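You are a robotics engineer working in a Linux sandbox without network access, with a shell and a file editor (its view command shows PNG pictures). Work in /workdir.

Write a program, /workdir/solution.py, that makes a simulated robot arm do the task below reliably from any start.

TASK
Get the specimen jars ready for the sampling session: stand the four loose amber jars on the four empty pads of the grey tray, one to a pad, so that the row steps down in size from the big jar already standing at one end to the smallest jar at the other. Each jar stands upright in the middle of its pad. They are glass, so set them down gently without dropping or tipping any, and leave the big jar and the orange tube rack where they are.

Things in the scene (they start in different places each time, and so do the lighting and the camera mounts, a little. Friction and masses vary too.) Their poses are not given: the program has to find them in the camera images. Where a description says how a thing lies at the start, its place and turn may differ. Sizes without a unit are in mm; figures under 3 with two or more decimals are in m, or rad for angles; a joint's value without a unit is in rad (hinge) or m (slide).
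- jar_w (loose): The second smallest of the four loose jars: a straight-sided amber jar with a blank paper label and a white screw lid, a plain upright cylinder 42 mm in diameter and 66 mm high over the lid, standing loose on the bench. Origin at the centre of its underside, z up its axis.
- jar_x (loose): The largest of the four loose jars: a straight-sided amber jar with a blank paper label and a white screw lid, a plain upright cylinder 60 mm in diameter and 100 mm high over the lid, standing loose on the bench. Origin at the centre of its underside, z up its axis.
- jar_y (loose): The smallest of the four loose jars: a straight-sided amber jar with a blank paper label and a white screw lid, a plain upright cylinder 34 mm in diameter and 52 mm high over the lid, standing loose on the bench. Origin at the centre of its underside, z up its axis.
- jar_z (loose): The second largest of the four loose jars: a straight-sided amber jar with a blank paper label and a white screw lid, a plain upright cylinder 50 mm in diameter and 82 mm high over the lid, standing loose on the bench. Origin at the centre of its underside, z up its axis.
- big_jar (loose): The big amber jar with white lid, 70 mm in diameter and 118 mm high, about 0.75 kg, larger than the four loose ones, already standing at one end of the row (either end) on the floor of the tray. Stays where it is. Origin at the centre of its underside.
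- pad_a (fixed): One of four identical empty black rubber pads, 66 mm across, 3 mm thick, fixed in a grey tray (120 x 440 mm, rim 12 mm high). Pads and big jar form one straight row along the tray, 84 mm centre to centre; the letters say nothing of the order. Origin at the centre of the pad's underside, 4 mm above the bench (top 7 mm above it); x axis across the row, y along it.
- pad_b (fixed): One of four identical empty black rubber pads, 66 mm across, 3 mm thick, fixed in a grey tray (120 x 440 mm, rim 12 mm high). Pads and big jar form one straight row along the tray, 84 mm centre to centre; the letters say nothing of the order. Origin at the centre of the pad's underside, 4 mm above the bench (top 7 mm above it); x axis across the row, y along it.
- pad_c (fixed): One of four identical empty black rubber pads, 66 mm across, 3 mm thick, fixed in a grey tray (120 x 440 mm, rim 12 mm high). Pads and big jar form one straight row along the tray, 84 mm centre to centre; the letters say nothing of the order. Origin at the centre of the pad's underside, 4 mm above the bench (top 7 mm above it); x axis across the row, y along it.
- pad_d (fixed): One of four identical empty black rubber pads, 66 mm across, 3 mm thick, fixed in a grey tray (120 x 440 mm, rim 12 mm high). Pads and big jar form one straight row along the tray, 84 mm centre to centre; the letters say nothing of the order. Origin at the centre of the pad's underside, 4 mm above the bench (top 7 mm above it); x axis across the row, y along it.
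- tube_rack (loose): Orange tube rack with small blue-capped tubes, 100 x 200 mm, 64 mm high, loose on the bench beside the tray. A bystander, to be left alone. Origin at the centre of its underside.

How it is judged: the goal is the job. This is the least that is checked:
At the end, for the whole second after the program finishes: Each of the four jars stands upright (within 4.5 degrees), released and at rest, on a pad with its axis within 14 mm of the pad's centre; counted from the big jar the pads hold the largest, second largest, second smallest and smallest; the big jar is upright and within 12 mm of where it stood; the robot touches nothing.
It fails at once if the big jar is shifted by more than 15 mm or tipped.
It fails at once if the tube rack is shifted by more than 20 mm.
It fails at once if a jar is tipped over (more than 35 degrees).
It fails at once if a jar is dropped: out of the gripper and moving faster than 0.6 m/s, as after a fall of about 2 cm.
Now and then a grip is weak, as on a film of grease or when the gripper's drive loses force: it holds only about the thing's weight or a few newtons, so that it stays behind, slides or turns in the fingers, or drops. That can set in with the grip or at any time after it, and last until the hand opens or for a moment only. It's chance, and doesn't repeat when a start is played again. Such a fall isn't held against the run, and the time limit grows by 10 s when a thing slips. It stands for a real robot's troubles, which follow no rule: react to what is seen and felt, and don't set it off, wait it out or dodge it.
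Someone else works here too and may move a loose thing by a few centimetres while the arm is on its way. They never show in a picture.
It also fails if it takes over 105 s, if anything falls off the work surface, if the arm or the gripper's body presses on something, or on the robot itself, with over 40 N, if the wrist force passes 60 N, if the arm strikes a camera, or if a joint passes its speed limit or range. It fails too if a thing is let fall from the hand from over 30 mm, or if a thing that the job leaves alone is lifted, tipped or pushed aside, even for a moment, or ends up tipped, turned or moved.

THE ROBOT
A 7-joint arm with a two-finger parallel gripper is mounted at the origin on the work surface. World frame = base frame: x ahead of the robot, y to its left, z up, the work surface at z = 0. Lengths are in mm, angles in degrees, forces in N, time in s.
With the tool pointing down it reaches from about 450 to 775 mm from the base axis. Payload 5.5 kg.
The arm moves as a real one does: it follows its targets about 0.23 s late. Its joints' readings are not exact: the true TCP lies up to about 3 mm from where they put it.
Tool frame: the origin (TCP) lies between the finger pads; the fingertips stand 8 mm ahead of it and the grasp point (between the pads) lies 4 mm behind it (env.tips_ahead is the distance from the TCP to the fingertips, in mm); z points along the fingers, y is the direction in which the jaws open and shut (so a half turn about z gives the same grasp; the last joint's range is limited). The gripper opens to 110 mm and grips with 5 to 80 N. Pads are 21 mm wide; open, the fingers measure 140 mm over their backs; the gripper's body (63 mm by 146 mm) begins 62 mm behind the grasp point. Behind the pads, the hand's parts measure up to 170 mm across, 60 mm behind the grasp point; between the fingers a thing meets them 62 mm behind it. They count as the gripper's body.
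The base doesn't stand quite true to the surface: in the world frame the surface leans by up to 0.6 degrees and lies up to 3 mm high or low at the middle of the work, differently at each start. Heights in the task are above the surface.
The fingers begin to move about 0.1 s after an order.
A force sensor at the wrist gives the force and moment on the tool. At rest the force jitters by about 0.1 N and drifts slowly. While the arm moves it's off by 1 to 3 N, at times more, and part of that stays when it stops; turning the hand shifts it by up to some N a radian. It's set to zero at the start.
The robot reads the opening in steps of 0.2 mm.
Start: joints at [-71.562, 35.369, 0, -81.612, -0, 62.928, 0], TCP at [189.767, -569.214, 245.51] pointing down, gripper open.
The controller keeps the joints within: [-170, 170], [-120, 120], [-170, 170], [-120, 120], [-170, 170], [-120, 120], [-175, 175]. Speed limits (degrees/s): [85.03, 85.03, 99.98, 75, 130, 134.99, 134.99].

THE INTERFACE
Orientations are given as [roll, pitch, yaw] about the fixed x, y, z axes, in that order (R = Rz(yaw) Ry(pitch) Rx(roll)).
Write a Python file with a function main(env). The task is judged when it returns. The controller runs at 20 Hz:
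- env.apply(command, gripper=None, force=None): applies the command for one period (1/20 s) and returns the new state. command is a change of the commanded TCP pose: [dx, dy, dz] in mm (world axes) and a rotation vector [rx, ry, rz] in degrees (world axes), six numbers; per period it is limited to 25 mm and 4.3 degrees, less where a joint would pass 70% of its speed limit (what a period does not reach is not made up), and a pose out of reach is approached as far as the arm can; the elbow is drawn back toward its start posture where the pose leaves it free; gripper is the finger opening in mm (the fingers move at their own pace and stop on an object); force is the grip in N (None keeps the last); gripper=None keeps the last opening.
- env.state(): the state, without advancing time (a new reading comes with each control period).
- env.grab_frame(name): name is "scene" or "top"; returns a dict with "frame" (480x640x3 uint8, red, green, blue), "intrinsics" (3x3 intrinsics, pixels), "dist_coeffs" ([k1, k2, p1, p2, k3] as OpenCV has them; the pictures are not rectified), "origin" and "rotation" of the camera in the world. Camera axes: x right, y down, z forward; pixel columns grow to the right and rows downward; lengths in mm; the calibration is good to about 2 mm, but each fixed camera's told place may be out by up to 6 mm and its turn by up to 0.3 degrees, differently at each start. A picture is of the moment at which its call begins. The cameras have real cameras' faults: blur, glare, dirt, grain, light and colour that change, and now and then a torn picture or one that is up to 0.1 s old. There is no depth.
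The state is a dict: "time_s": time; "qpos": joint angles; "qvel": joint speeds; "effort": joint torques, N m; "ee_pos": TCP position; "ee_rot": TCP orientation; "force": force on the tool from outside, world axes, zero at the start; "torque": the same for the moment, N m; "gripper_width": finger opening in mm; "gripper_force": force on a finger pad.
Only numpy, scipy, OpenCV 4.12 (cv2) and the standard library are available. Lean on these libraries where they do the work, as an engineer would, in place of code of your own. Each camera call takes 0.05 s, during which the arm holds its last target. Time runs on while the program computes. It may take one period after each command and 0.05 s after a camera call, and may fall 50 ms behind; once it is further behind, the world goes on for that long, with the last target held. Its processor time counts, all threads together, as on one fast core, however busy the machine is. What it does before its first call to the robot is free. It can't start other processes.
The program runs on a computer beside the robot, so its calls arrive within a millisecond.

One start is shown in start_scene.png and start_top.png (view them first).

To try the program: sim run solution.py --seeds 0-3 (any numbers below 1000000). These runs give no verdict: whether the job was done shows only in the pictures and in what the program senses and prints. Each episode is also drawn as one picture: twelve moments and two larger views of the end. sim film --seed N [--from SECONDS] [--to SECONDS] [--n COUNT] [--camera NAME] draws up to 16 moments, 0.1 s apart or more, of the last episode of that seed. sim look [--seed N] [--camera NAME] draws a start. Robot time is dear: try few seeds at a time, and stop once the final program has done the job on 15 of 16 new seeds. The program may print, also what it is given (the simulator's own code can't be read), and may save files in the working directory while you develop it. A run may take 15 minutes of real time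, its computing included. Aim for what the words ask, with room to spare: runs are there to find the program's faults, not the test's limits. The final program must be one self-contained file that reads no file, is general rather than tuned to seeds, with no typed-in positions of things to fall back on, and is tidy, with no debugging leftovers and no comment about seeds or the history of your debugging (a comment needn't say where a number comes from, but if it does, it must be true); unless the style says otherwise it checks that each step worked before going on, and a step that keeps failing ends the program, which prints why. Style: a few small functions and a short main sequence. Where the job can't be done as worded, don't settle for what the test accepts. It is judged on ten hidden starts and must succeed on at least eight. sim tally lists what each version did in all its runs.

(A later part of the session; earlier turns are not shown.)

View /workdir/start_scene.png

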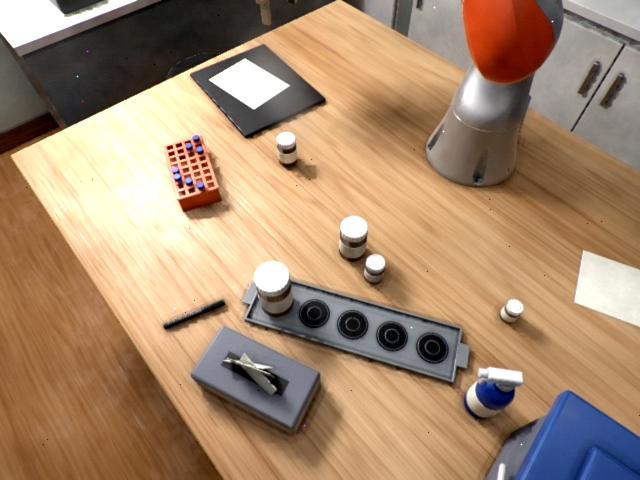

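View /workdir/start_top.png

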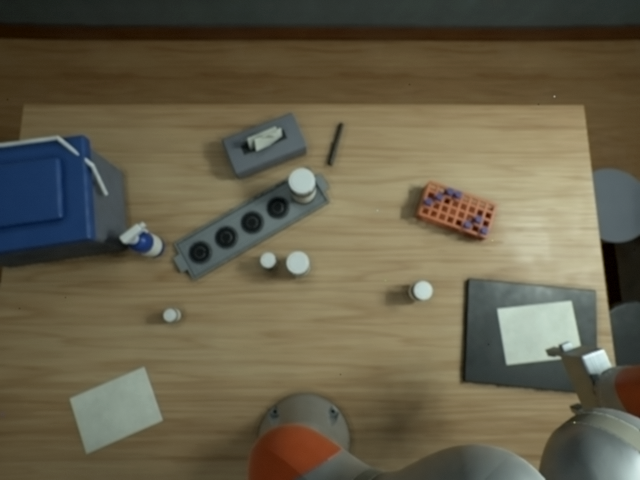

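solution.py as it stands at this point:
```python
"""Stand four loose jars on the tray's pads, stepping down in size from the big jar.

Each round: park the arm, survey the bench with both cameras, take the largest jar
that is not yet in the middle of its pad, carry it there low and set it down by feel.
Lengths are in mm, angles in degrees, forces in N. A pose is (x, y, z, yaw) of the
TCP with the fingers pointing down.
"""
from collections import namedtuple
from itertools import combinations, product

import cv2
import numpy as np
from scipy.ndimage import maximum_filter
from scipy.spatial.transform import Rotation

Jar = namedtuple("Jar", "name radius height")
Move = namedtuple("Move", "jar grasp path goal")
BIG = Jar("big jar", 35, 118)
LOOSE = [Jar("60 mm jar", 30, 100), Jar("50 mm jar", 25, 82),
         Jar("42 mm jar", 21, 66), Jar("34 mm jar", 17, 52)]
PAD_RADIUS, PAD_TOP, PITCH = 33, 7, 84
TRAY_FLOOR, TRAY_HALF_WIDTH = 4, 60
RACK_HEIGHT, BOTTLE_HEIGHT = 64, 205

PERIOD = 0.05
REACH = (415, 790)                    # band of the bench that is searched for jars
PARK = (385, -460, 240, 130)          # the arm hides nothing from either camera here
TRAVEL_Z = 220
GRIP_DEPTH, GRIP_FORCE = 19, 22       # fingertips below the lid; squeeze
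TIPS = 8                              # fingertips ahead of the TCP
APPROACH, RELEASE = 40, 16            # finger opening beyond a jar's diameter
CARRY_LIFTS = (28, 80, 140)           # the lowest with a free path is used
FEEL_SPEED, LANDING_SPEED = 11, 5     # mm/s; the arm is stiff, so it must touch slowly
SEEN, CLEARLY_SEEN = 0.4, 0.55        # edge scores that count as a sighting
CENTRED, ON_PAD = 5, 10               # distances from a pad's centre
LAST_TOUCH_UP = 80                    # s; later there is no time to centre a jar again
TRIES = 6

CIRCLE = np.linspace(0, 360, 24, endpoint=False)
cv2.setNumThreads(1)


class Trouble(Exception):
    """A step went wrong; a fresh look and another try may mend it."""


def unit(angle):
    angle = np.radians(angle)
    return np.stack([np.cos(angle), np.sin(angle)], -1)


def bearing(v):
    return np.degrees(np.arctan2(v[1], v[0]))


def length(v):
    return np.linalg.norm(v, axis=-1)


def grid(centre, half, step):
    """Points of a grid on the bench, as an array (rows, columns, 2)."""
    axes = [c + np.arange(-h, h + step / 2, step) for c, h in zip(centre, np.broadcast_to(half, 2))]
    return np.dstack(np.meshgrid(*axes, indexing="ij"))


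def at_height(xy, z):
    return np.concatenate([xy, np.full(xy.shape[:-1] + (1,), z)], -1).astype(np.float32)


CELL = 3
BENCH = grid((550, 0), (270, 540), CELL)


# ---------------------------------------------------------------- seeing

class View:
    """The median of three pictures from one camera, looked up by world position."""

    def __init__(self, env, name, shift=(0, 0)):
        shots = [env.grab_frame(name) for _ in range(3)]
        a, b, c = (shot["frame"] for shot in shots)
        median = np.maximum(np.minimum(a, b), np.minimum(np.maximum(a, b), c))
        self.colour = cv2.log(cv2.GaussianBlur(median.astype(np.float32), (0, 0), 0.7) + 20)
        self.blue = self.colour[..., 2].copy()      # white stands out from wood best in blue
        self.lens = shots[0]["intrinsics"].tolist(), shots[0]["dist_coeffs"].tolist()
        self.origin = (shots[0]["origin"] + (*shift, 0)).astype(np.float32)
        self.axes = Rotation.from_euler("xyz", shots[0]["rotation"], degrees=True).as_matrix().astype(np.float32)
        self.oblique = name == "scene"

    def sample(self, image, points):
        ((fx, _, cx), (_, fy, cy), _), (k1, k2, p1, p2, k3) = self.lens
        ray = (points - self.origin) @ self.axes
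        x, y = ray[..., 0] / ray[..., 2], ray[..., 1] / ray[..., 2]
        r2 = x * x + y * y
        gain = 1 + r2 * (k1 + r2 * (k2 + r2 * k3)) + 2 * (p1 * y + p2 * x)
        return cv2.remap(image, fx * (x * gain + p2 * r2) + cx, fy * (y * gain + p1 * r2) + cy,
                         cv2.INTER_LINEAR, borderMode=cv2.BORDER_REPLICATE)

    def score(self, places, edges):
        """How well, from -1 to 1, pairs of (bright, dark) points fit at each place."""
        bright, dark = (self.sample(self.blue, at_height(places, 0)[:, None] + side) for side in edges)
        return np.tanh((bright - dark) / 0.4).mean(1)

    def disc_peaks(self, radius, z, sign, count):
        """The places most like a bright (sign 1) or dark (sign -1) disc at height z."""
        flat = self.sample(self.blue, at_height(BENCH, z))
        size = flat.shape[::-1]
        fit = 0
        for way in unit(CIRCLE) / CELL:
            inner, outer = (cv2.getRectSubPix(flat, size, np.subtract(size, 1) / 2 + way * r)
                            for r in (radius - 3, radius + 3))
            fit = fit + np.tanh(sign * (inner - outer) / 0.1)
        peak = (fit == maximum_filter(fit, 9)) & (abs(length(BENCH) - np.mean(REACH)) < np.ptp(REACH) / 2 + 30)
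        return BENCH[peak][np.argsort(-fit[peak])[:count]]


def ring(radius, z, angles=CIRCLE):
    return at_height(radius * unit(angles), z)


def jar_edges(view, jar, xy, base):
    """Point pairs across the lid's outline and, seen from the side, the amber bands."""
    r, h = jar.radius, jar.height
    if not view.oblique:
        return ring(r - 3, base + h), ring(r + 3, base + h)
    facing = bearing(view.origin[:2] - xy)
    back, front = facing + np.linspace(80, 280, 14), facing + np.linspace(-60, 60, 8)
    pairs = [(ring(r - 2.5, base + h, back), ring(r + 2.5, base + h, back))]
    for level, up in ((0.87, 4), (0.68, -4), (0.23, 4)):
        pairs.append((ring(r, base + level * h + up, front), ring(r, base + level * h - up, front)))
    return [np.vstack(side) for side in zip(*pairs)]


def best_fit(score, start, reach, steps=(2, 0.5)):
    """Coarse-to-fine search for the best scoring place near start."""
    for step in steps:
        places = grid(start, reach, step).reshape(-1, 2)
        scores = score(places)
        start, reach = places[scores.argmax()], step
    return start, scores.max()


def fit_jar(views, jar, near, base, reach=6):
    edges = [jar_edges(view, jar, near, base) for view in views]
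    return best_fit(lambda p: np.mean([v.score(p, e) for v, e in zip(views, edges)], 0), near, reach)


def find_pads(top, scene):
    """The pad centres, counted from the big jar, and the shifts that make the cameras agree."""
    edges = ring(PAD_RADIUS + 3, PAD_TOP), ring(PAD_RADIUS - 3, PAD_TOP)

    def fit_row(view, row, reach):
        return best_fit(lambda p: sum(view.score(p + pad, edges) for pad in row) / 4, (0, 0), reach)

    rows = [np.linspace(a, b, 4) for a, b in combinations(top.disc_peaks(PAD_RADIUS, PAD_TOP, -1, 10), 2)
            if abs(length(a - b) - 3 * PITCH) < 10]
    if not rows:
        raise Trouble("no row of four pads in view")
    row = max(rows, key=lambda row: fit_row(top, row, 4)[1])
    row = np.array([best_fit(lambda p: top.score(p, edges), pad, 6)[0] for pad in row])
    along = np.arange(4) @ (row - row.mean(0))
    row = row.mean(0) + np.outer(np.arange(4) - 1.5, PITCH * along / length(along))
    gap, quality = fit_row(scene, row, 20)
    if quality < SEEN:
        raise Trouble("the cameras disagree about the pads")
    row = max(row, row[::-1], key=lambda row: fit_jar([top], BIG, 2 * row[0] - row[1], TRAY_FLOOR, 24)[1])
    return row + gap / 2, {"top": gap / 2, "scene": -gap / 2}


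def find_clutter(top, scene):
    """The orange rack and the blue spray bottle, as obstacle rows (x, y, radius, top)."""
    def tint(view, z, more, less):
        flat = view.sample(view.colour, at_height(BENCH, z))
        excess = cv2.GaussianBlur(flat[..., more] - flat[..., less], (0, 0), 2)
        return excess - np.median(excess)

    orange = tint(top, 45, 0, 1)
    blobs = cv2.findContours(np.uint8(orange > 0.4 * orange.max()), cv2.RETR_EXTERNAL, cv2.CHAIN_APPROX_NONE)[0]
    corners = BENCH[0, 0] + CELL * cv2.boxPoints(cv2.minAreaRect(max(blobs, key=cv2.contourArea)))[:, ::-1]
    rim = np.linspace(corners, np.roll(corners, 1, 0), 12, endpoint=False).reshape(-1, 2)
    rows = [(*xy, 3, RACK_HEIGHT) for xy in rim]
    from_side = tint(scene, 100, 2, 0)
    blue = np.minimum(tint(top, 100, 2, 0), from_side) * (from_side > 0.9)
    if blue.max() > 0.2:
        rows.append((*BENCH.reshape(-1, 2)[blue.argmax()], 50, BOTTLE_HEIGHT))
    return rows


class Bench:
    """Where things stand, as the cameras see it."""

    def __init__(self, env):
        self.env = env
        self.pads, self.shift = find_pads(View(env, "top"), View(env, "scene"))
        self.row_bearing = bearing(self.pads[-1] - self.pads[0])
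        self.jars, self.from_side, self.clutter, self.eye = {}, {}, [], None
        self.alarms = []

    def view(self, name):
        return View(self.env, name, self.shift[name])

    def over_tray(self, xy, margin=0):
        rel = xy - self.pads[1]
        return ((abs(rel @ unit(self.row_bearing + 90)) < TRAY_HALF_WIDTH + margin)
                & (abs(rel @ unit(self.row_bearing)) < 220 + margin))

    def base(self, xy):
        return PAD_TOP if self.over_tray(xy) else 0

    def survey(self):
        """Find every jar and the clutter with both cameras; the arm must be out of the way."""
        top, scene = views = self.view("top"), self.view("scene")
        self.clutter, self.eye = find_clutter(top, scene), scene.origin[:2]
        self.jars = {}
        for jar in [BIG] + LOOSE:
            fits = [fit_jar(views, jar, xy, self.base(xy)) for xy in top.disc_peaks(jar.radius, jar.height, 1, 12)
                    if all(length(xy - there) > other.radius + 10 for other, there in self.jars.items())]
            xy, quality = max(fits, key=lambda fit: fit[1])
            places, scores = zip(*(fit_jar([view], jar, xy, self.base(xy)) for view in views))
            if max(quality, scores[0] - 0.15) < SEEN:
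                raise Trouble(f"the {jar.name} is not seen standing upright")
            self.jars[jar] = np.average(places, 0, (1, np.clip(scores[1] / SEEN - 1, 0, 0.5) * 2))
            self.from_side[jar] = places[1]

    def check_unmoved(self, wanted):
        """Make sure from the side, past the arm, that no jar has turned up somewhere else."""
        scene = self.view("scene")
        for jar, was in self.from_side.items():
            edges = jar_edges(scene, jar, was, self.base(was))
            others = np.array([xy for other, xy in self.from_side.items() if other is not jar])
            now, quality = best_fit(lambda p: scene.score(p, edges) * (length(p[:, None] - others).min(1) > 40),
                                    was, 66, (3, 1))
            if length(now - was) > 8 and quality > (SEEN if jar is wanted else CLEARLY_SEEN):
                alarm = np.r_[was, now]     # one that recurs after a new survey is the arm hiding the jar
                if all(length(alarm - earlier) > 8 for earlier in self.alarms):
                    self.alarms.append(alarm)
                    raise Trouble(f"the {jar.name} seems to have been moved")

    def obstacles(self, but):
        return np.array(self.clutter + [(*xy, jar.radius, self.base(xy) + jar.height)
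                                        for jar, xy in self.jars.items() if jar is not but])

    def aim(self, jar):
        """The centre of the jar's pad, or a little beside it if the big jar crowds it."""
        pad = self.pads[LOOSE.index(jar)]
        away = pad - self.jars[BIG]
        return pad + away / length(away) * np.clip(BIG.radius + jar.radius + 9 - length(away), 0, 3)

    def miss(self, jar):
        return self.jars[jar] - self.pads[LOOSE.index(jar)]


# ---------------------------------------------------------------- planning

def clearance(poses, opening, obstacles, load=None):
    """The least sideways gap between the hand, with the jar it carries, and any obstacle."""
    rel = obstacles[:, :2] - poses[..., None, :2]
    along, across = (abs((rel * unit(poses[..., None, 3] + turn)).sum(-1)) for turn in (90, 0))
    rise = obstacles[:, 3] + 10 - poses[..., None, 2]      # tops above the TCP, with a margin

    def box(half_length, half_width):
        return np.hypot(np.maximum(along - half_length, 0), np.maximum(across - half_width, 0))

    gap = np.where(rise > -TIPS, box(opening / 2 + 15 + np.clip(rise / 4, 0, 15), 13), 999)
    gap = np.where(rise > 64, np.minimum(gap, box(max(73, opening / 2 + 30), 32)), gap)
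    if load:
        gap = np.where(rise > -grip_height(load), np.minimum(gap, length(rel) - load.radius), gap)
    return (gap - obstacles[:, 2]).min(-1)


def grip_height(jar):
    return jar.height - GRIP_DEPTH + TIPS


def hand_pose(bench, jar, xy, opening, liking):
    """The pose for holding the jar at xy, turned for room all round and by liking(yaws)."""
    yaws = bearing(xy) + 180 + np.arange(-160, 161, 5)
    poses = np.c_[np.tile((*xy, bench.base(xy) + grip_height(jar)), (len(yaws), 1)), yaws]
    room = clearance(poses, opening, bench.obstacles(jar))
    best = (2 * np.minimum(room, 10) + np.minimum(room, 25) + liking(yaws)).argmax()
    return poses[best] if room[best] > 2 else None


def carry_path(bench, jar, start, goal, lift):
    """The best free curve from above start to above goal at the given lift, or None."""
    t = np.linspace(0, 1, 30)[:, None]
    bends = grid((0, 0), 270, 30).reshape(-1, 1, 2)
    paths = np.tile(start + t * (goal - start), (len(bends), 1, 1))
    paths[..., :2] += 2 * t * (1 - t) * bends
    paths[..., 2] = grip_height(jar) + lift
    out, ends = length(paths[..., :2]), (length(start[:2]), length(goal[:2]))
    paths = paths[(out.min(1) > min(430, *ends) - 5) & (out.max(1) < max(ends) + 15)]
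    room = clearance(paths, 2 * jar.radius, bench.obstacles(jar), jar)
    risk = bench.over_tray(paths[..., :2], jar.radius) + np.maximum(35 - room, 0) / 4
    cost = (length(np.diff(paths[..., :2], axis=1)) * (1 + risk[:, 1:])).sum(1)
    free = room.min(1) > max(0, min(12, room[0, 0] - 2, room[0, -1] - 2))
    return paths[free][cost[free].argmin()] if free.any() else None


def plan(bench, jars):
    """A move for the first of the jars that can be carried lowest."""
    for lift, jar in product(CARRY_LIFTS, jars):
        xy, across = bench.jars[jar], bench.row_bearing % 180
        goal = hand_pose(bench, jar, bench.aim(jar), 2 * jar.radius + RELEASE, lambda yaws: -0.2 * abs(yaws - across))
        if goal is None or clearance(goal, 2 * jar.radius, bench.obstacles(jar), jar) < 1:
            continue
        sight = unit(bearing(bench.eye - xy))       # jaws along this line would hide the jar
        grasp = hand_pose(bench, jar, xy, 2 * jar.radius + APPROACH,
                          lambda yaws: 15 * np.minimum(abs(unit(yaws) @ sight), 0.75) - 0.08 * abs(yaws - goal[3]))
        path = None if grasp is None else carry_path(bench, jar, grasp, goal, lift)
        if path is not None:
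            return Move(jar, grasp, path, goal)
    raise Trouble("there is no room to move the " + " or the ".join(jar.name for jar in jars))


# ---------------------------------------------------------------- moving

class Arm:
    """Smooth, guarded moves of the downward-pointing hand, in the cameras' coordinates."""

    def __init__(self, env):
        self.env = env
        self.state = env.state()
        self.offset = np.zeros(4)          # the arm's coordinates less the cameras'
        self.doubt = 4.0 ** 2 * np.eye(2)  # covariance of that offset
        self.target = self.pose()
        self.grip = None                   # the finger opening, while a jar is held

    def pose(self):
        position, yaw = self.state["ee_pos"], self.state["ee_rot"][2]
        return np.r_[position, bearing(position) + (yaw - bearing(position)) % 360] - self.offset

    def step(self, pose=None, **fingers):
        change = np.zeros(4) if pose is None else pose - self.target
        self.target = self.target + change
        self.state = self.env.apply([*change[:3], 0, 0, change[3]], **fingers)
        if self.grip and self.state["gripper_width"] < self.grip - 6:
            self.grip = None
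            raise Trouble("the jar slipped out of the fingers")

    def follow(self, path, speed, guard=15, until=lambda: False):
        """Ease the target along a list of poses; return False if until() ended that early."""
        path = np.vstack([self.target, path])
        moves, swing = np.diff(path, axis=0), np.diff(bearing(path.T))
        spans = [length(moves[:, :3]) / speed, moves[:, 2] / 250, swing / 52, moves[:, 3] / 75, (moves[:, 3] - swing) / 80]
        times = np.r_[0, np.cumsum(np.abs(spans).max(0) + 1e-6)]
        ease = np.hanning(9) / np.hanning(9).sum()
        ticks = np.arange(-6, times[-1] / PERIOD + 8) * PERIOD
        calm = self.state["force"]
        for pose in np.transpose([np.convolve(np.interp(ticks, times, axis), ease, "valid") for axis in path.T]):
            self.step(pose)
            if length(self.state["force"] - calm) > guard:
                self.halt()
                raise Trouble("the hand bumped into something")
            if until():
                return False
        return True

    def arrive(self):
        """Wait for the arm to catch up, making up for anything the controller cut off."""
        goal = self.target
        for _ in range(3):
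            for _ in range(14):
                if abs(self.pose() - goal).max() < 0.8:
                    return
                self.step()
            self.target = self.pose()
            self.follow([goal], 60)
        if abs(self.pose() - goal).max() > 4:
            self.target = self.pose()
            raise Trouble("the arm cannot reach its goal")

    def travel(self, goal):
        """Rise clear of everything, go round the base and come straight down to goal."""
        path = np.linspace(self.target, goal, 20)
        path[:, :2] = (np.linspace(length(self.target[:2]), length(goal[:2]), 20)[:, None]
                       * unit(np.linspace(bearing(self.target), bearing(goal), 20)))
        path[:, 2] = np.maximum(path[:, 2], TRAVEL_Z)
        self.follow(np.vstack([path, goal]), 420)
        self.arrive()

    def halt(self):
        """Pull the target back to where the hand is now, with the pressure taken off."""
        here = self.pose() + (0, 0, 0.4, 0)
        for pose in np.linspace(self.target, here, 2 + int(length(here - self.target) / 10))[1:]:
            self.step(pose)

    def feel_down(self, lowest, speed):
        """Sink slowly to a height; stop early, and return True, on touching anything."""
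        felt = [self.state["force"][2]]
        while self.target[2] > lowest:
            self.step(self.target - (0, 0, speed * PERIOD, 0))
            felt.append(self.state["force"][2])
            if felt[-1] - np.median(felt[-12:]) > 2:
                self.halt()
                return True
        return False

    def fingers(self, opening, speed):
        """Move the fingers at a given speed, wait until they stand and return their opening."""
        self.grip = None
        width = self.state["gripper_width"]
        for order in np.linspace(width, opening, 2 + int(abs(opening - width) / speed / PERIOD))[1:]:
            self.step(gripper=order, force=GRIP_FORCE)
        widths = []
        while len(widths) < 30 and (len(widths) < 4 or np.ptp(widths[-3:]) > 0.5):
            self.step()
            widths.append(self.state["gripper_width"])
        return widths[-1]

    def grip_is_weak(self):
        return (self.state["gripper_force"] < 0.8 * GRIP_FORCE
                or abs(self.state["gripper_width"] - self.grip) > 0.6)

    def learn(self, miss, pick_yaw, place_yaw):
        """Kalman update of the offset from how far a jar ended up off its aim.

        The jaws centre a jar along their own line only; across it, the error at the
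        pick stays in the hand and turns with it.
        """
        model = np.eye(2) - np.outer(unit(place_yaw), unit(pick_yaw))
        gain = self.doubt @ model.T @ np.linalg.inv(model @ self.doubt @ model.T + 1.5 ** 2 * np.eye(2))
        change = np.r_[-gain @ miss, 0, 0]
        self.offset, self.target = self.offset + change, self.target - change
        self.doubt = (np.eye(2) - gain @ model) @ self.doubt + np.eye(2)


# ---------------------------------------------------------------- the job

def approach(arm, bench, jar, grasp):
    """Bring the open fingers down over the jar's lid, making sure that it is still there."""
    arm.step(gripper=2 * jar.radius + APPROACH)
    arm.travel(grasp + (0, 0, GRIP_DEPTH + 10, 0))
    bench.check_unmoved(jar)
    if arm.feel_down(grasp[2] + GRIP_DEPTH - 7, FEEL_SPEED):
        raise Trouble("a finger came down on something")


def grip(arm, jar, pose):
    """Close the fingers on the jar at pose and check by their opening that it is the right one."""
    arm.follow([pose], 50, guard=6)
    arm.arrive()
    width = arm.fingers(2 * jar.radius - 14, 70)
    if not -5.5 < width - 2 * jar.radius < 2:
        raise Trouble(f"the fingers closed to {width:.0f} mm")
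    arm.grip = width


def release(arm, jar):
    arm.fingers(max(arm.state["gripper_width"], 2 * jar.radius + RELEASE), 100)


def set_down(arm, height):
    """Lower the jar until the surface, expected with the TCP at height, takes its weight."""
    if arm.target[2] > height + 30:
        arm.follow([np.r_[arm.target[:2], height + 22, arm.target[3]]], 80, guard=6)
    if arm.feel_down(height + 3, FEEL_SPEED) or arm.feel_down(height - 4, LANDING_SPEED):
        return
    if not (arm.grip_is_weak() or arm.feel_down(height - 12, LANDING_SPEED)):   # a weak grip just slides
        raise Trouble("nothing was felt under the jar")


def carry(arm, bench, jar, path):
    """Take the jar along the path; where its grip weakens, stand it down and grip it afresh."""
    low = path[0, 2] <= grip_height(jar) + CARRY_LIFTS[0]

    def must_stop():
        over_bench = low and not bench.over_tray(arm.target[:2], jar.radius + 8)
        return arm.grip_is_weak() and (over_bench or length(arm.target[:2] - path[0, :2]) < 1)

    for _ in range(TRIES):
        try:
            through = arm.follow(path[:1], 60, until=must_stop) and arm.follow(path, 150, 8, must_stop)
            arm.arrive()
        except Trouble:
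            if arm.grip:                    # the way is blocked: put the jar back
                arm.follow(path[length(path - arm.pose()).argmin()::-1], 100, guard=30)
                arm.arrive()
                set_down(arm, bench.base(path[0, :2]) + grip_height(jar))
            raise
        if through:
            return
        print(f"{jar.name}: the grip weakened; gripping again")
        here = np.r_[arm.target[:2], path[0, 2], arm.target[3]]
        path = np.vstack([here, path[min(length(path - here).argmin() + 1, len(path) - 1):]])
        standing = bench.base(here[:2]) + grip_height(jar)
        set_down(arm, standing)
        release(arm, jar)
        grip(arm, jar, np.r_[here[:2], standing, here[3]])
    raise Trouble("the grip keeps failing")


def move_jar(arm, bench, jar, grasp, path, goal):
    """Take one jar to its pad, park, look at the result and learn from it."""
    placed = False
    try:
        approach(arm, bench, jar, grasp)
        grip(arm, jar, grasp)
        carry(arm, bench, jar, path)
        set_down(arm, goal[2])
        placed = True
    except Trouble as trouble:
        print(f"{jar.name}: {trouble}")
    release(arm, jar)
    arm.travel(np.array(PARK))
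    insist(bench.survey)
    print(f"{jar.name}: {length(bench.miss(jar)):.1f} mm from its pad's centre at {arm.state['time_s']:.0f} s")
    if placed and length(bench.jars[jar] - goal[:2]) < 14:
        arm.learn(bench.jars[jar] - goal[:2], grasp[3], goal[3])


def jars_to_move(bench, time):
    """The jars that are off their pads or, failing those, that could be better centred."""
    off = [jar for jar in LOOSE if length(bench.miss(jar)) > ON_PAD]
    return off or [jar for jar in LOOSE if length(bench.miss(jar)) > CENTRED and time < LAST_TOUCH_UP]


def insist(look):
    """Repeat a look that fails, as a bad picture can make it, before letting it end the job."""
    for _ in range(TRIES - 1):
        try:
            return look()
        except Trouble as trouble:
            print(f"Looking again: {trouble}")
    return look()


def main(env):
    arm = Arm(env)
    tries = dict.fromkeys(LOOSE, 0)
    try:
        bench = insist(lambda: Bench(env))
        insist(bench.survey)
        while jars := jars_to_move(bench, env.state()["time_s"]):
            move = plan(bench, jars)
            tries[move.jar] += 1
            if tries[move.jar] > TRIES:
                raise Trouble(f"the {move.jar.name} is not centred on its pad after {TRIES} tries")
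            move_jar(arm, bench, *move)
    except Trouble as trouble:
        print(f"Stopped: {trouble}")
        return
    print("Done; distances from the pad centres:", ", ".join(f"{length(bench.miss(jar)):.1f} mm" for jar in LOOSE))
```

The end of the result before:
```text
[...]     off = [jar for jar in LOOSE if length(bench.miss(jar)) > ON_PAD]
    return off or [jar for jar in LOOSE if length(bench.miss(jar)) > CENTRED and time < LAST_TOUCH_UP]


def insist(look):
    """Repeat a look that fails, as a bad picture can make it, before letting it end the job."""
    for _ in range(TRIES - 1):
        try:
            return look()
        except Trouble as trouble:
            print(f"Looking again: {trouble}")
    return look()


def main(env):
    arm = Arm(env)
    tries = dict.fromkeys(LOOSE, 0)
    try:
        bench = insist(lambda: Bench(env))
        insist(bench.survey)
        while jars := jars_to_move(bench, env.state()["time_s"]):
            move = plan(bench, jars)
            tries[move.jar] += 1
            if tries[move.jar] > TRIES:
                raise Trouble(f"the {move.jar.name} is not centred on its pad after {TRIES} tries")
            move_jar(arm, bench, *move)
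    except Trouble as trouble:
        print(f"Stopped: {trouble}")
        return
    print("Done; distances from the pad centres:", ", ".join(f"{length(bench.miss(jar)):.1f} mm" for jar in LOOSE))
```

```bash
cd /workdir; python3 - <<'E'
import cv2,numpy as np,time
cv2.setNumThreads(1)
p=np.random.rand(200000,3).astype(np.float32)+1
t=time.process_time(); cv2.projectPoints(p,np.zeros(3),np.zeros(3),np.eye(3),np.ones(5)*.01); print('projectPoints us/pt',(time.process_time()-t)/.2)
s=open('solution.py').read()
def rep(a,b):
    global s
    assert s.count(a)==1,a
    s=s.replace(a,b)
rep('''    def sample(self, image, points):
''','''    def sample(self, image, points):
        """The image at world points, projected here because cv2.projectPoints is slow on so many."""
''')
rep('''moves[:, 2] / 250, swing / 52, moves[:, 3] / 75, (moves[:, 3] - swing) / 80]''','''moves[:, 2] / 250,
                 swing / 52, moves[:, 3] / 75, (moves[:, 3] - swing) / 80]     # within the joints' speeds''')
rep("REACH = (415, 790)                    #","REACH = (385, 820)                    #")
rep("(abs(length(BENCH) - np.mean(REACH)) < np.ptp(REACH) / 2 + 30)","(length(BENCH) > REACH[0]) & (length(BENCH) < REACH[1])")
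rep("abs(rel @ unit(self.row_bearing)) < 220 + margin","abs(rel @ unit(self.row_bearing)) < TRAY_HALF_LENGTH + margin")
rep("TRAY_FLOOR, TRAY_HALF_WIDTH = 4, 60","TRAY_FLOOR, TRAY_HALF_WIDTH, TRAY_HALF_LENGTH = 4, 60, 220")
rep('''    blue = np.minimum(tint(top, 100, 2, 0), from_side) * (from_side > 0.9)
''','''    blue = np.minimum(tint(top, 100, 2, 0), from_side) * (from_side > 0.9)    # both cameras see its shoulder here
''')
rep('''        self.jars, self.from_side, self.clutter, self.eye = {}, {}, [], None
        self.alarms = []
''','''        self.jars, self.clutter = {}, []
        self.eye, self.from_side = None, {}     # the scene camera's place, and where it alone puts the jars
        self.alarms = []
''')
rep("PARK = (385, -460, 240, 130)          # the arm hides nothing from either camera here","PARK = (385, -460, 240, 130)          # here the arm hides neither jars nor tray")
open('solution.py','w').write(s)
E
time sim run solution.py --seeds 100-107
```

```text
projectPoints us/pt 0.6679554299999998
seed 100: ran (69.78 s, 0.33 s of it while the program computed)
  peaks (forces smoothed over 0.04 s; joint_speed as a share of its limit): {'wrist_N': 14.89, 'joint_speed': 0.58}
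  printed:
    60 mm jar: 2.0 mm from its pad's centre at 17 s
    50 mm jar: 0.7 mm from its pad's centre at 32 s
    42 mm jar: 1.3 mm from its pad's centre at 47 s
    34 mm jar: the grip weakened; gripping again
    34 mm jar: the grip weakened; gripping again
    34 mm jar: 1.1 mm from its pad's centre at 68 s
    Done; distances from the pad centres: 2.2 mm, 0.7 mm, 1.3 mm, 1.1 mm
seed 101: ran (65.85 s, 0.45 s of it while the program computed)
  peaks (forces smoothed over 0.04 s; joint_speed as a share of its limit): {'wrist_N': 15.66, 'joint_speed': 0.58}
  printed:
    60 mm jar: 0.7 mm from its pad's centre at 15 s
    50 mm jar: the grip weakened; gripping again
    50 mm jar: 2.6 mm from its pad's centre at 32 s
    42 mm jar: 2.8 mm from its pad's centre at 47 s
    34 mm jar: 3.0 mm from its pad's centre at 64 s
    Done; distances from the pad centres: 0.7 mm, 2.6 mm, 2.8 mm, 3.0 mm
seed 102: ran (70.51 s, 0.46 s of it while the program computed)
  peaks (forces smoothed over 0.04 s; joint_speed as a share of its limit): {'wrist_N': 13.34, 'joint_speed': 0.65}; upsets: ['jar_x was moved 26 mm at 2.4 s']
  printed:
    60 mm jar: the 60 mm jar seems to have been moved
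    60 mm jar: 153.6 mm from its pad's centre at 6 s
    60 mm jar: 2.5 mm from its pad's centre at 21 s
    50 mm jar: 2.3 mm from its pad's centre at 38 s
    42 mm jar: 1.3 mm from its pad's centre at 53 s
    34 mm jar: 2.0 mm from its pad's centre at 69 s
    Done; distances from the pad centres: 2.7 mm, 2.3 mm, 1.6 mm, 2.0 mm
seed 103: ran (68.58 s, 0.53 s of it while the program computed)
  peaks (forces smoothed over 0.04 s; joint_speed as a share of its limit): {'wrist_N': 10.42, 'joint_speed': 0.58}; upsets: ['jar_x was moved 18 mm at 2.5 s']
  printed:
    60 mm jar: the 60 mm jar seems to have been moved
    60 mm jar: 143.8 mm from its pad's centre at 6 s
    60 mm jar: 4.8 mm from its pad's centre at 21 s
    50 mm jar: 2.4 mm from its pad's centre at 37 s
    42 mm jar: 3.9 mm from its pad's centre at 51 s
    34 mm jar: 1.8 mm from its pad's centre at 67 s
    Done; distances from the pad centres: 4.7 mm, 2.6 mm, 3.6 mm, 1.8 mm
seed 104: ran (66.08 s, 0.38 s of it while the program computed)
  peaks (forces smoothed over 0.04 s; joint_speed as a share of its limit): {'wrist_N': 12.18, 'joint_speed': 0.57}
  printed:
    60 mm jar: 4.1 mm from its pad's centre at 15 s
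    50 mm jar: 3.0 mm from its pad's centre at 31 s
    42 mm jar: 2.2 mm from its pad's centre at 47 s
    34 mm jar: 2.2 mm from its pad's centre at 64 s
    Done; distances from the pad centres: 4.1 mm, 3.0 mm, 2.2 mm, 2.2 mm
seed 105: ran (72.53 s, 0.47 s of it while the program computed)
  peaks (forces smoothed over 0.04 s; joint_speed as a share of its limit): {'wrist_N': 13.51, 'joint_speed': 0.65}; upsets: ['jar_x was moved 29 mm at 2.6 s']
  printed:
    60 mm jar: the 60 mm jar seems to have been moved
    60 mm jar: 110.6 mm from its pad's centre at 6 s
    60 mm jar: 1.2 mm from its pad's centre at 20 s
    50 mm jar: 1.0 mm from its pad's centre at 37 s
    42 mm jar: the grip weakened; gripping again
    42 mm jar: 0.4 mm from its pad's centre at 55 s
    34 mm jar: 0.5 mm from its pad's centre at 71 s
    Done; distances from the pad centres: 1.2 mm, 0.8 mm, 0.4 mm, 0.5 mm
seed 106: ran (74.56 s, 0.36 s of it while the program computed)
  peaks (forces smoothed over 0.04 s; joint_speed as a share of its limit): {'wrist_N': 36.45, 'joint_speed': 0.58}
  printed:
    60 mm jar: the grip weakened; gripping again
    60 mm jar: the grip weakened; gripping again
    60 mm jar: 3.5 mm from its pad's centre at 23 s
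    50 mm jar: 1.4 mm from its pad's centre at 41 s
    42 mm jar: 0.9 mm from its pad's centre at 57 s
    34 mm jar: 3.2 mm from its pad's centre at 73 s
    Done; distances from the pad centres: 3.3 mm, 1.6 mm, 0.9 mm, 3.2 mm
seed 107: ran (70.03 s, 0.38 s of it while the program computed)
  peaks (forces smoothed over 0.04 s; joint_speed as a share of its limit): {'wrist_N': 14.83, 'joint_speed': 0.59}
  printed:
    60 mm jar: the grip weakened; gripping again
    60 mm jar: 0.7 mm from its pad's centre at 18 s
    50 mm jar: the grip weakened; gripping again
    50 mm jar: 2.2 mm from its pad's centre at 36 s
    42 mm jar: 1.6 mm from its pad's centre at 54 s
    34 mm jar: 0.7 mm from its pad's centre at 68 s
    Done; distances from the pad centres: 0.7 mm, 2.3 mm, 1.8 mm, 0.7 mm
seed 100 drawn, picture: /workdir/pics/film_46_100.png
seed 101 drawn, picture: /workdir/pics/film_46_101.png
seed 102 drawn, picture: /workdir/pics/film_46_102.png
seed 103 drawn, picture: /workdir/pics/film_46_103.png
seed 104 drawn, picture: /workdir/pics/film_46_104.png
seed 105 drawn, picture: /workdir/pics/film_46_105.png
seed 106 drawn, picture: /workdir/pics/film_46_106.png
seed 107 drawn, picture: /workdir/pics/film_46_107.png
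8 run

real	1m52.358s
user	0m0.030s
sys	0m0.000s
```

```bash
cd /workdir; sim run solution.py --seeds 108-115; sim film --seed 106 --from 6.5 --to 20 --n 16 --camera scene
```

```text
seed 108: ran (91.07 s, 0.62 s of it while the program computed)
  peaks (forces smoothed over 0.04 s; joint_speed as a share of its limit): {'wrist_N': 37.19, 'joint_speed': 0.59}; upsets: ['jar_x was moved 27 mm at 2.1 s']
  printed:
    60 mm jar: the 60 mm jar seems to have been moved
    60 mm jar: 163.5 mm from its pad's centre at 6 s
    60 mm jar: 5.2 mm from its pad's centre at 20 s
    50 mm jar: the grip weakened; gripping again
    50 mm jar: 0.8 mm from its pad's centre at 42 s
    42 mm jar: 0.6 mm from its pad's centre at 58 s
    34 mm jar: the grip weakened; gripping again
    34 mm jar: 2.1 mm from its pad's centre at 77 s
    60 mm jar: 0.7 mm from its pad's centre at 89 s
    Done; distances from the pad centres: 0.7 mm, 0.8 mm, 0.6 mm, 2.1 mm
seed 109: ran (67.53 s, 0.48 s of it while the program computed)
  peaks (forces smoothed over 0.04 s; joint_speed as a share of its limit): {'wrist_N': 13.45, 'joint_speed': 0.58}
  printed:
    60 mm jar: 3.4 mm from its pad's centre at 16 s
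    50 mm jar: 0.8 mm from its pad's centre at 32 s
    42 mm jar: the grip weakened; gripping again
    42 mm jar: 1.0 mm from its pad's centre at 49 s
    34 mm jar: 0.7 mm from its pad's centre at 66 s
    Done; distances from the pad centres: 3.9 mm, 0.8 mm, 0.8 mm, 0.7 mm
seed 110: ran (93.65 s, 0.6 s of it while the program computed)
  peaks (forces smoothed over 0.04 s; joint_speed as a share of its limit): {'wrist_N': 14.89, 'joint_speed': 0.57}
  printed:
    60 mm jar: 7.4 mm from its pad's centre at 16 s
    50 mm jar: 4.9 mm from its pad's centre at 31 s
    42 mm jar: 2.8 mm from its pad's centre at 46 s
    34 mm jar: 6.8 mm from its pad's centre at 64 s
    60 mm jar: 1.5 mm from its pad's centre at 78 s
    34 mm jar: 0.9 mm from its pad's centre at 92 s
    Done; distances from the pad centres: 1.5 mm, 4.9 mm, 3.0 mm, 0.9 mm
seed 111: ran (63.44 s, 0.39 s of it while the program computed)
  peaks (forces smoothed over 0.04 s; joint_speed as a share of its limit): {'wrist_N': 16.93, 'joint_speed': 0.59}
  printed:
    60 mm jar: 2.7 mm from its pad's centre at 15 s
    50 mm jar: 0.6 mm from its pad's centre at 30 s
    42 mm jar: 1.0 mm from its pad's centre at 47 s
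    34 mm jar: 1.4 mm from its pad's centre at 62 s
    Done; distances from the pad centres: 3.1 mm, 0.4 mm, 1.0 mm, 1.4 mm
seed 112: ran (67.75 s, 0.35 s of it while the program computed)
  peaks (forces smoothed over 0.04 s; joint_speed as a share of its limit): {'wrist_N': 35.49, 'joint_speed': 0.59}
  printed:
    50 mm jar: 0.9 mm from its pad's centre at 15 s
    60 mm jar: 1.2 mm from its pad's centre at 31 s
    42 mm jar: the grip weakened; gripping again
    42 mm jar: 0.8 mm from its pad's centre at 51 s
    34 mm jar: 0.2 mm from its pad's centre at 66 s
    Done; distances from the pad centres: 1.2 mm, 0.8 mm, 0.8 mm, 0.2 mm
seed 113: ran (67.93 s, 0.38 s of it while the program computed)
  peaks (forces smoothed over 0.04 s; joint_speed as a share of its limit): {'wrist_N': 22.48, 'joint_speed': 0.59}
  printed:
    60 mm jar: the grip weakened; gripping again
    60 mm jar: 2.4 mm from its pad's centre at 20 s
    50 mm jar: 2.4 mm from its pad's centre at 36 s
    42 mm jar: 1.4 mm from its pad's centre at 51 s
    34 mm jar: 0.7 mm from its pad's centre at 66 s
    Done; distances from the pad centres: 2.4 mm, 2.4 mm, 1.4 mm, 0.7 mm
seed 114: ran (77.45 s, 0.5 s of it while the program computed)
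  peaks (forces smoothed over 0.04 s; joint_speed as a share of its limit): {'wrist_N': 15.42, 'joint_speed': 0.58}
  printed:
    60 mm jar: 4.9 mm from its pad's centre at 15 s
    50 mm jar: 1.0 mm from its pad's centre at 30 s
    34 mm jar: 1.6 mm from its pad's centre at 46 s
    42 mm jar: 2.5 mm from its pad's centre at 63 s
    60 mm jar: 0.6 mm from its pad's centre at 76 s
    Done; distances from the pad centres: 0.6 mm, 1.2 mm, 2.5 mm, 1.6 mm
seed 115: ran (69.34 s, 0.44 s of it while the program computed)
  peaks (forces smoothed over 0.04 s; joint_speed as a share of its limit): {'wrist_N': 16.01, 'joint_speed': 0.59}
  printed:
    60 mm jar: 2.0 mm from its pad's centre at 17 s
    50 mm jar: 1.7 mm from its pad's centre at 35 s
    42 mm jar: 1.9 mm from its pad's centre at 51 s
    34 mm jar: the grip weakened; gripping again
    34 mm jar: 0.4 mm from its pad's centre at 68 s
    Done; distances from the pad centres: 1.7 mm, 1.5 mm, 1.9 mm, 0.4 mm
seed 108 drawn, picture: /workdir/pics/film_54_108.png
seed 109 drawn, picture: /workdir/pics/film_54_109.png
seed 110 drawn, picture: /workdir/pics/film_54_110.png
seed 111 drawn, picture: /workdir/pics/film_54_111.png
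seed 112 drawn, picture: /workdir/pics/film_54_112.png
seed 113 drawn, picture: /workdir/pics/film_54_113.png
seed 114 drawn, picture: /workdir/pics/film_54_114.png
seed 115 drawn, picture: /workdir/pics/film_54_115.png
8 run
picture: /workdir/pics/part_1_106.png
```

```bash
cd /workdir; python3 - <<'E'
import cv2,glob,numpy as np
fs=sorted(glob.glob('pics/film_46_*.png')+glob.glob('pics/film_54_*.png'),key=lambda f:f[-7:])
ims=[]
for f in fs:
    im=cv2.imread(f); a=im[675+110:675+330,130:500]; b=cv2.resize(im[675+90:675+420,680:1120],(293,220))
    x=np.hstack([a,b]); cv2.putText(x,f[-7:-4],(4,18),0,.6,(0,255,255),2); ims.append(x)
ims+= [ims[0]*0]*2
cv2.imwrite('z.png',np.vstack([np.hstack(ims[i:i+3]) for i in range(0,18,3)]))
E
sim tally
```

View /workdir/z.png

View /workdir/pics/part_1_106.png

```text
version 1, grab.py: 24 runs, on seeds 0-23; peak wrist force 0 N, highest fall 0 mm, largest shift of a thing to be left alone 0 mm
version 2, dev.py: 1 runs, on seeds 0; peak wrist force 0 N, highest fall 0 mm, largest shift of a thing to be left alone 0 mm
version 3, dev.py: 1 runs, on seeds 0; peak wrist force 24 N, highest fall 0 mm, largest shift of a thing to be left alone 0 mm
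version 4, dev.py: 4 runs, on seeds 1-4; peak wrist force 28 N, highest fall 0 mm, largest shift of a thing to be left alone 0 mm
version 5, dev.py: 4 runs, on seeds 4-7; peak wrist force 29 N, highest fall 8 mm, largest shift of a thing to be left alone 0 mm
version 6, dev.py: 4 runs, on seeds 8-11; peak wrist force 15 N, highest fall 0 mm, largest shift of a thing to be left alone 0 mm
version 7, solution.py as it stands: 16 runs, on seeds 100-115; peak wrist force 37 N, highest fall 0 mm, largest shift of a thing to be left alone 0 mm
```

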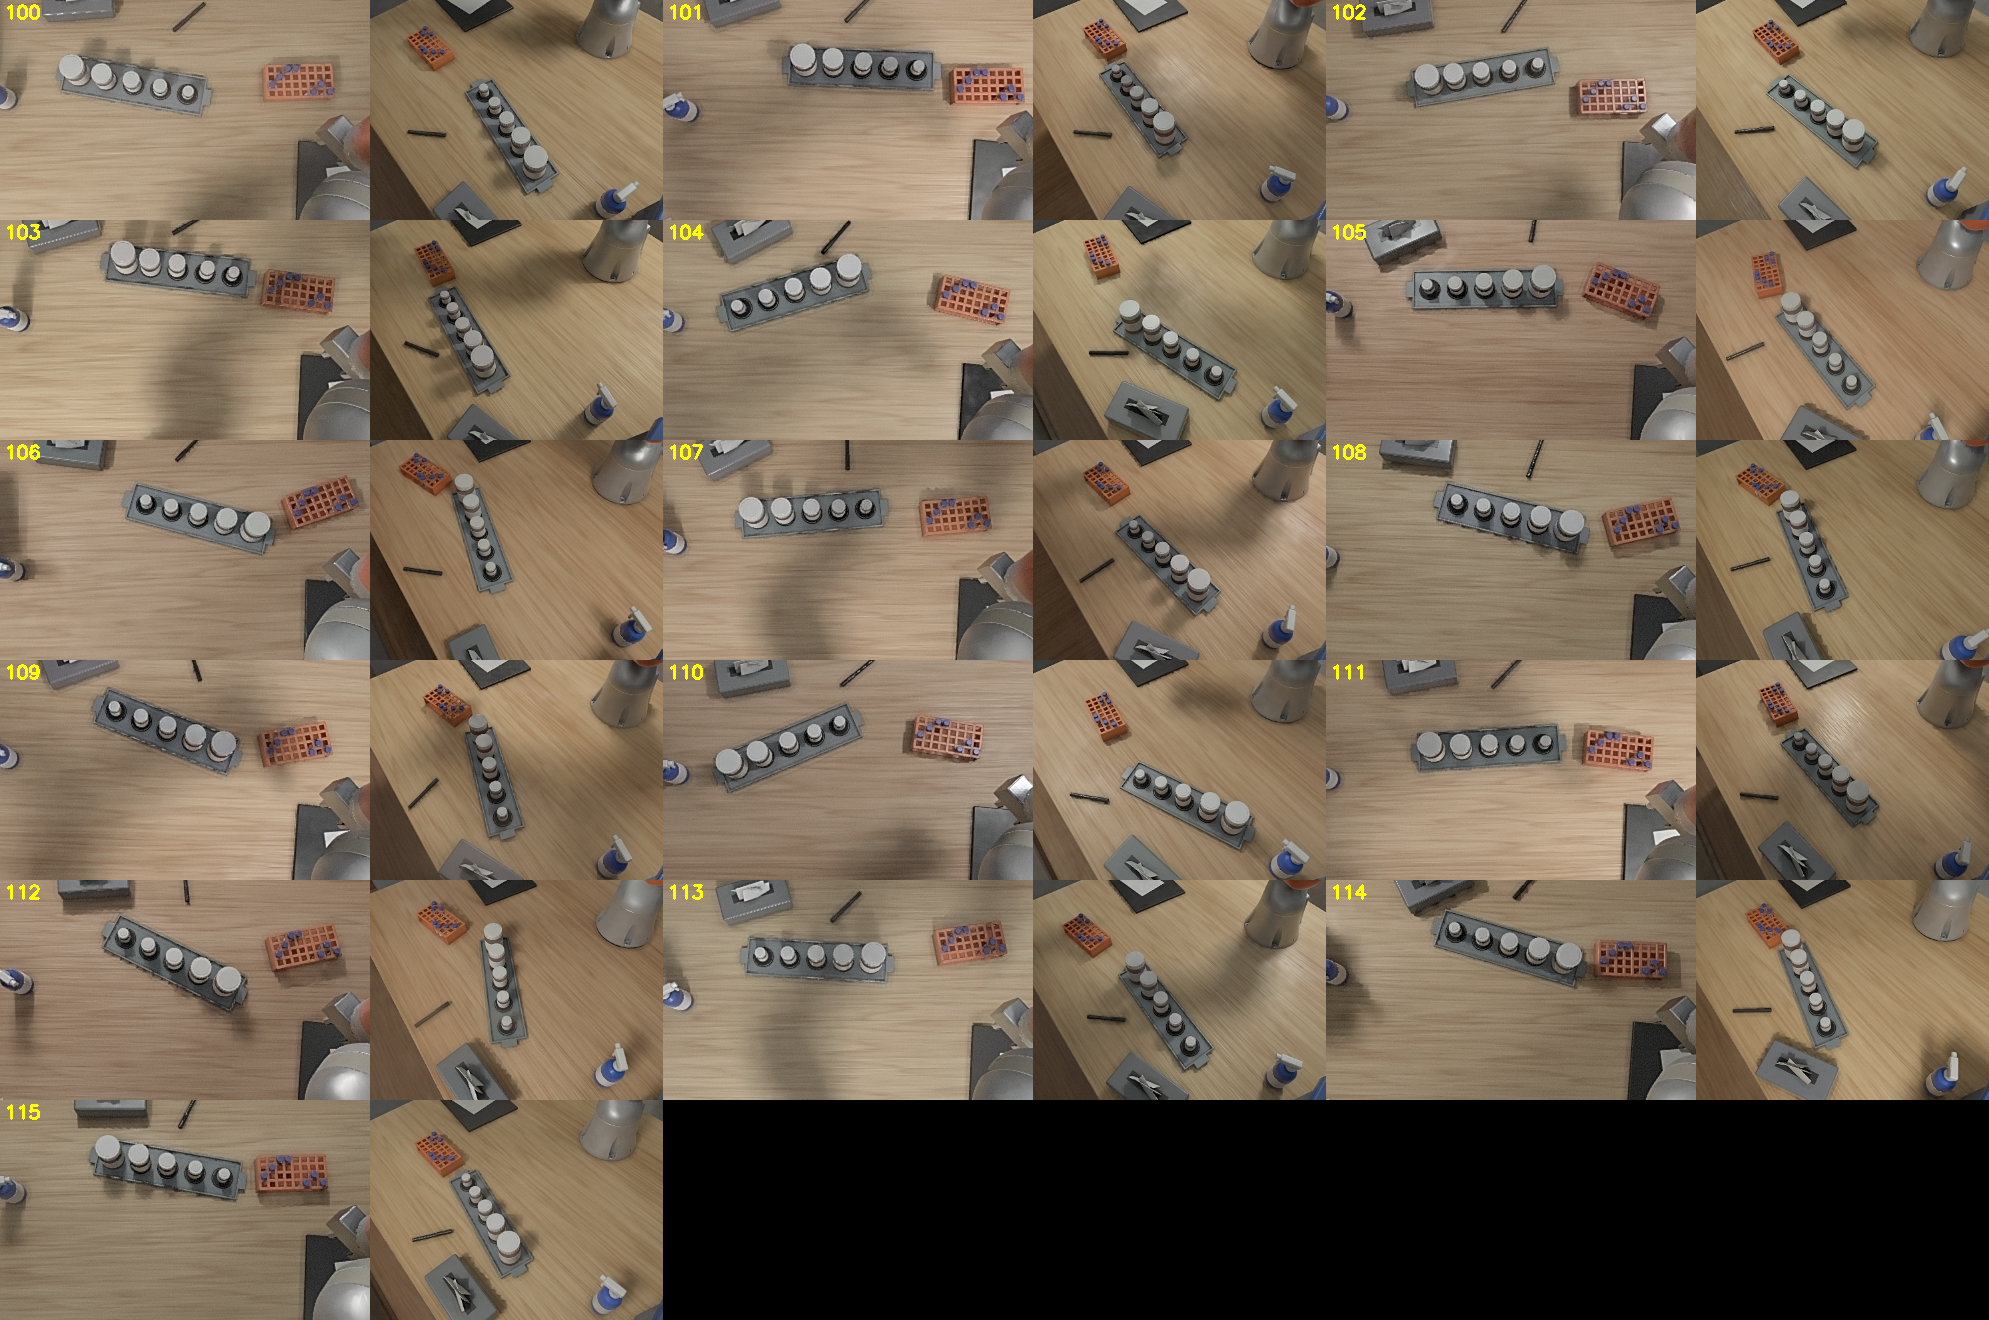

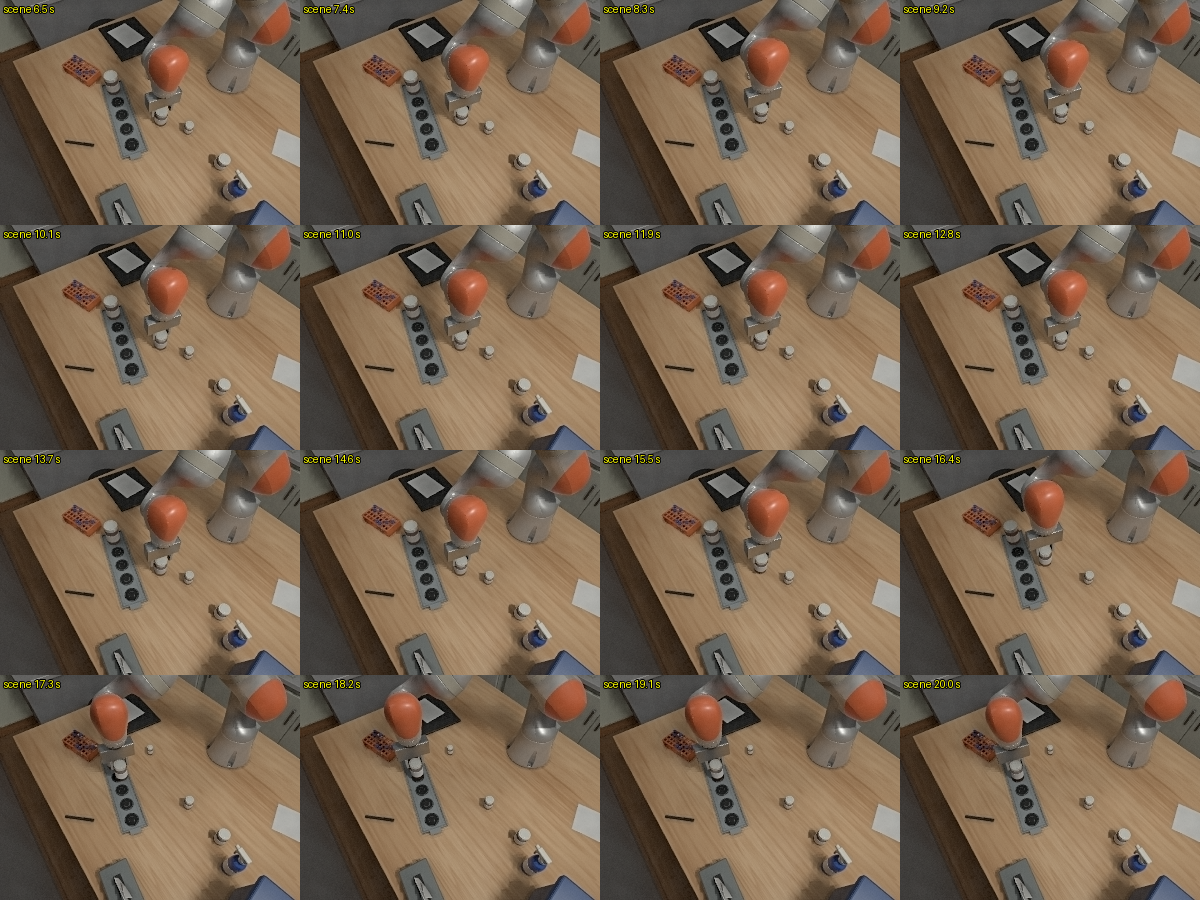

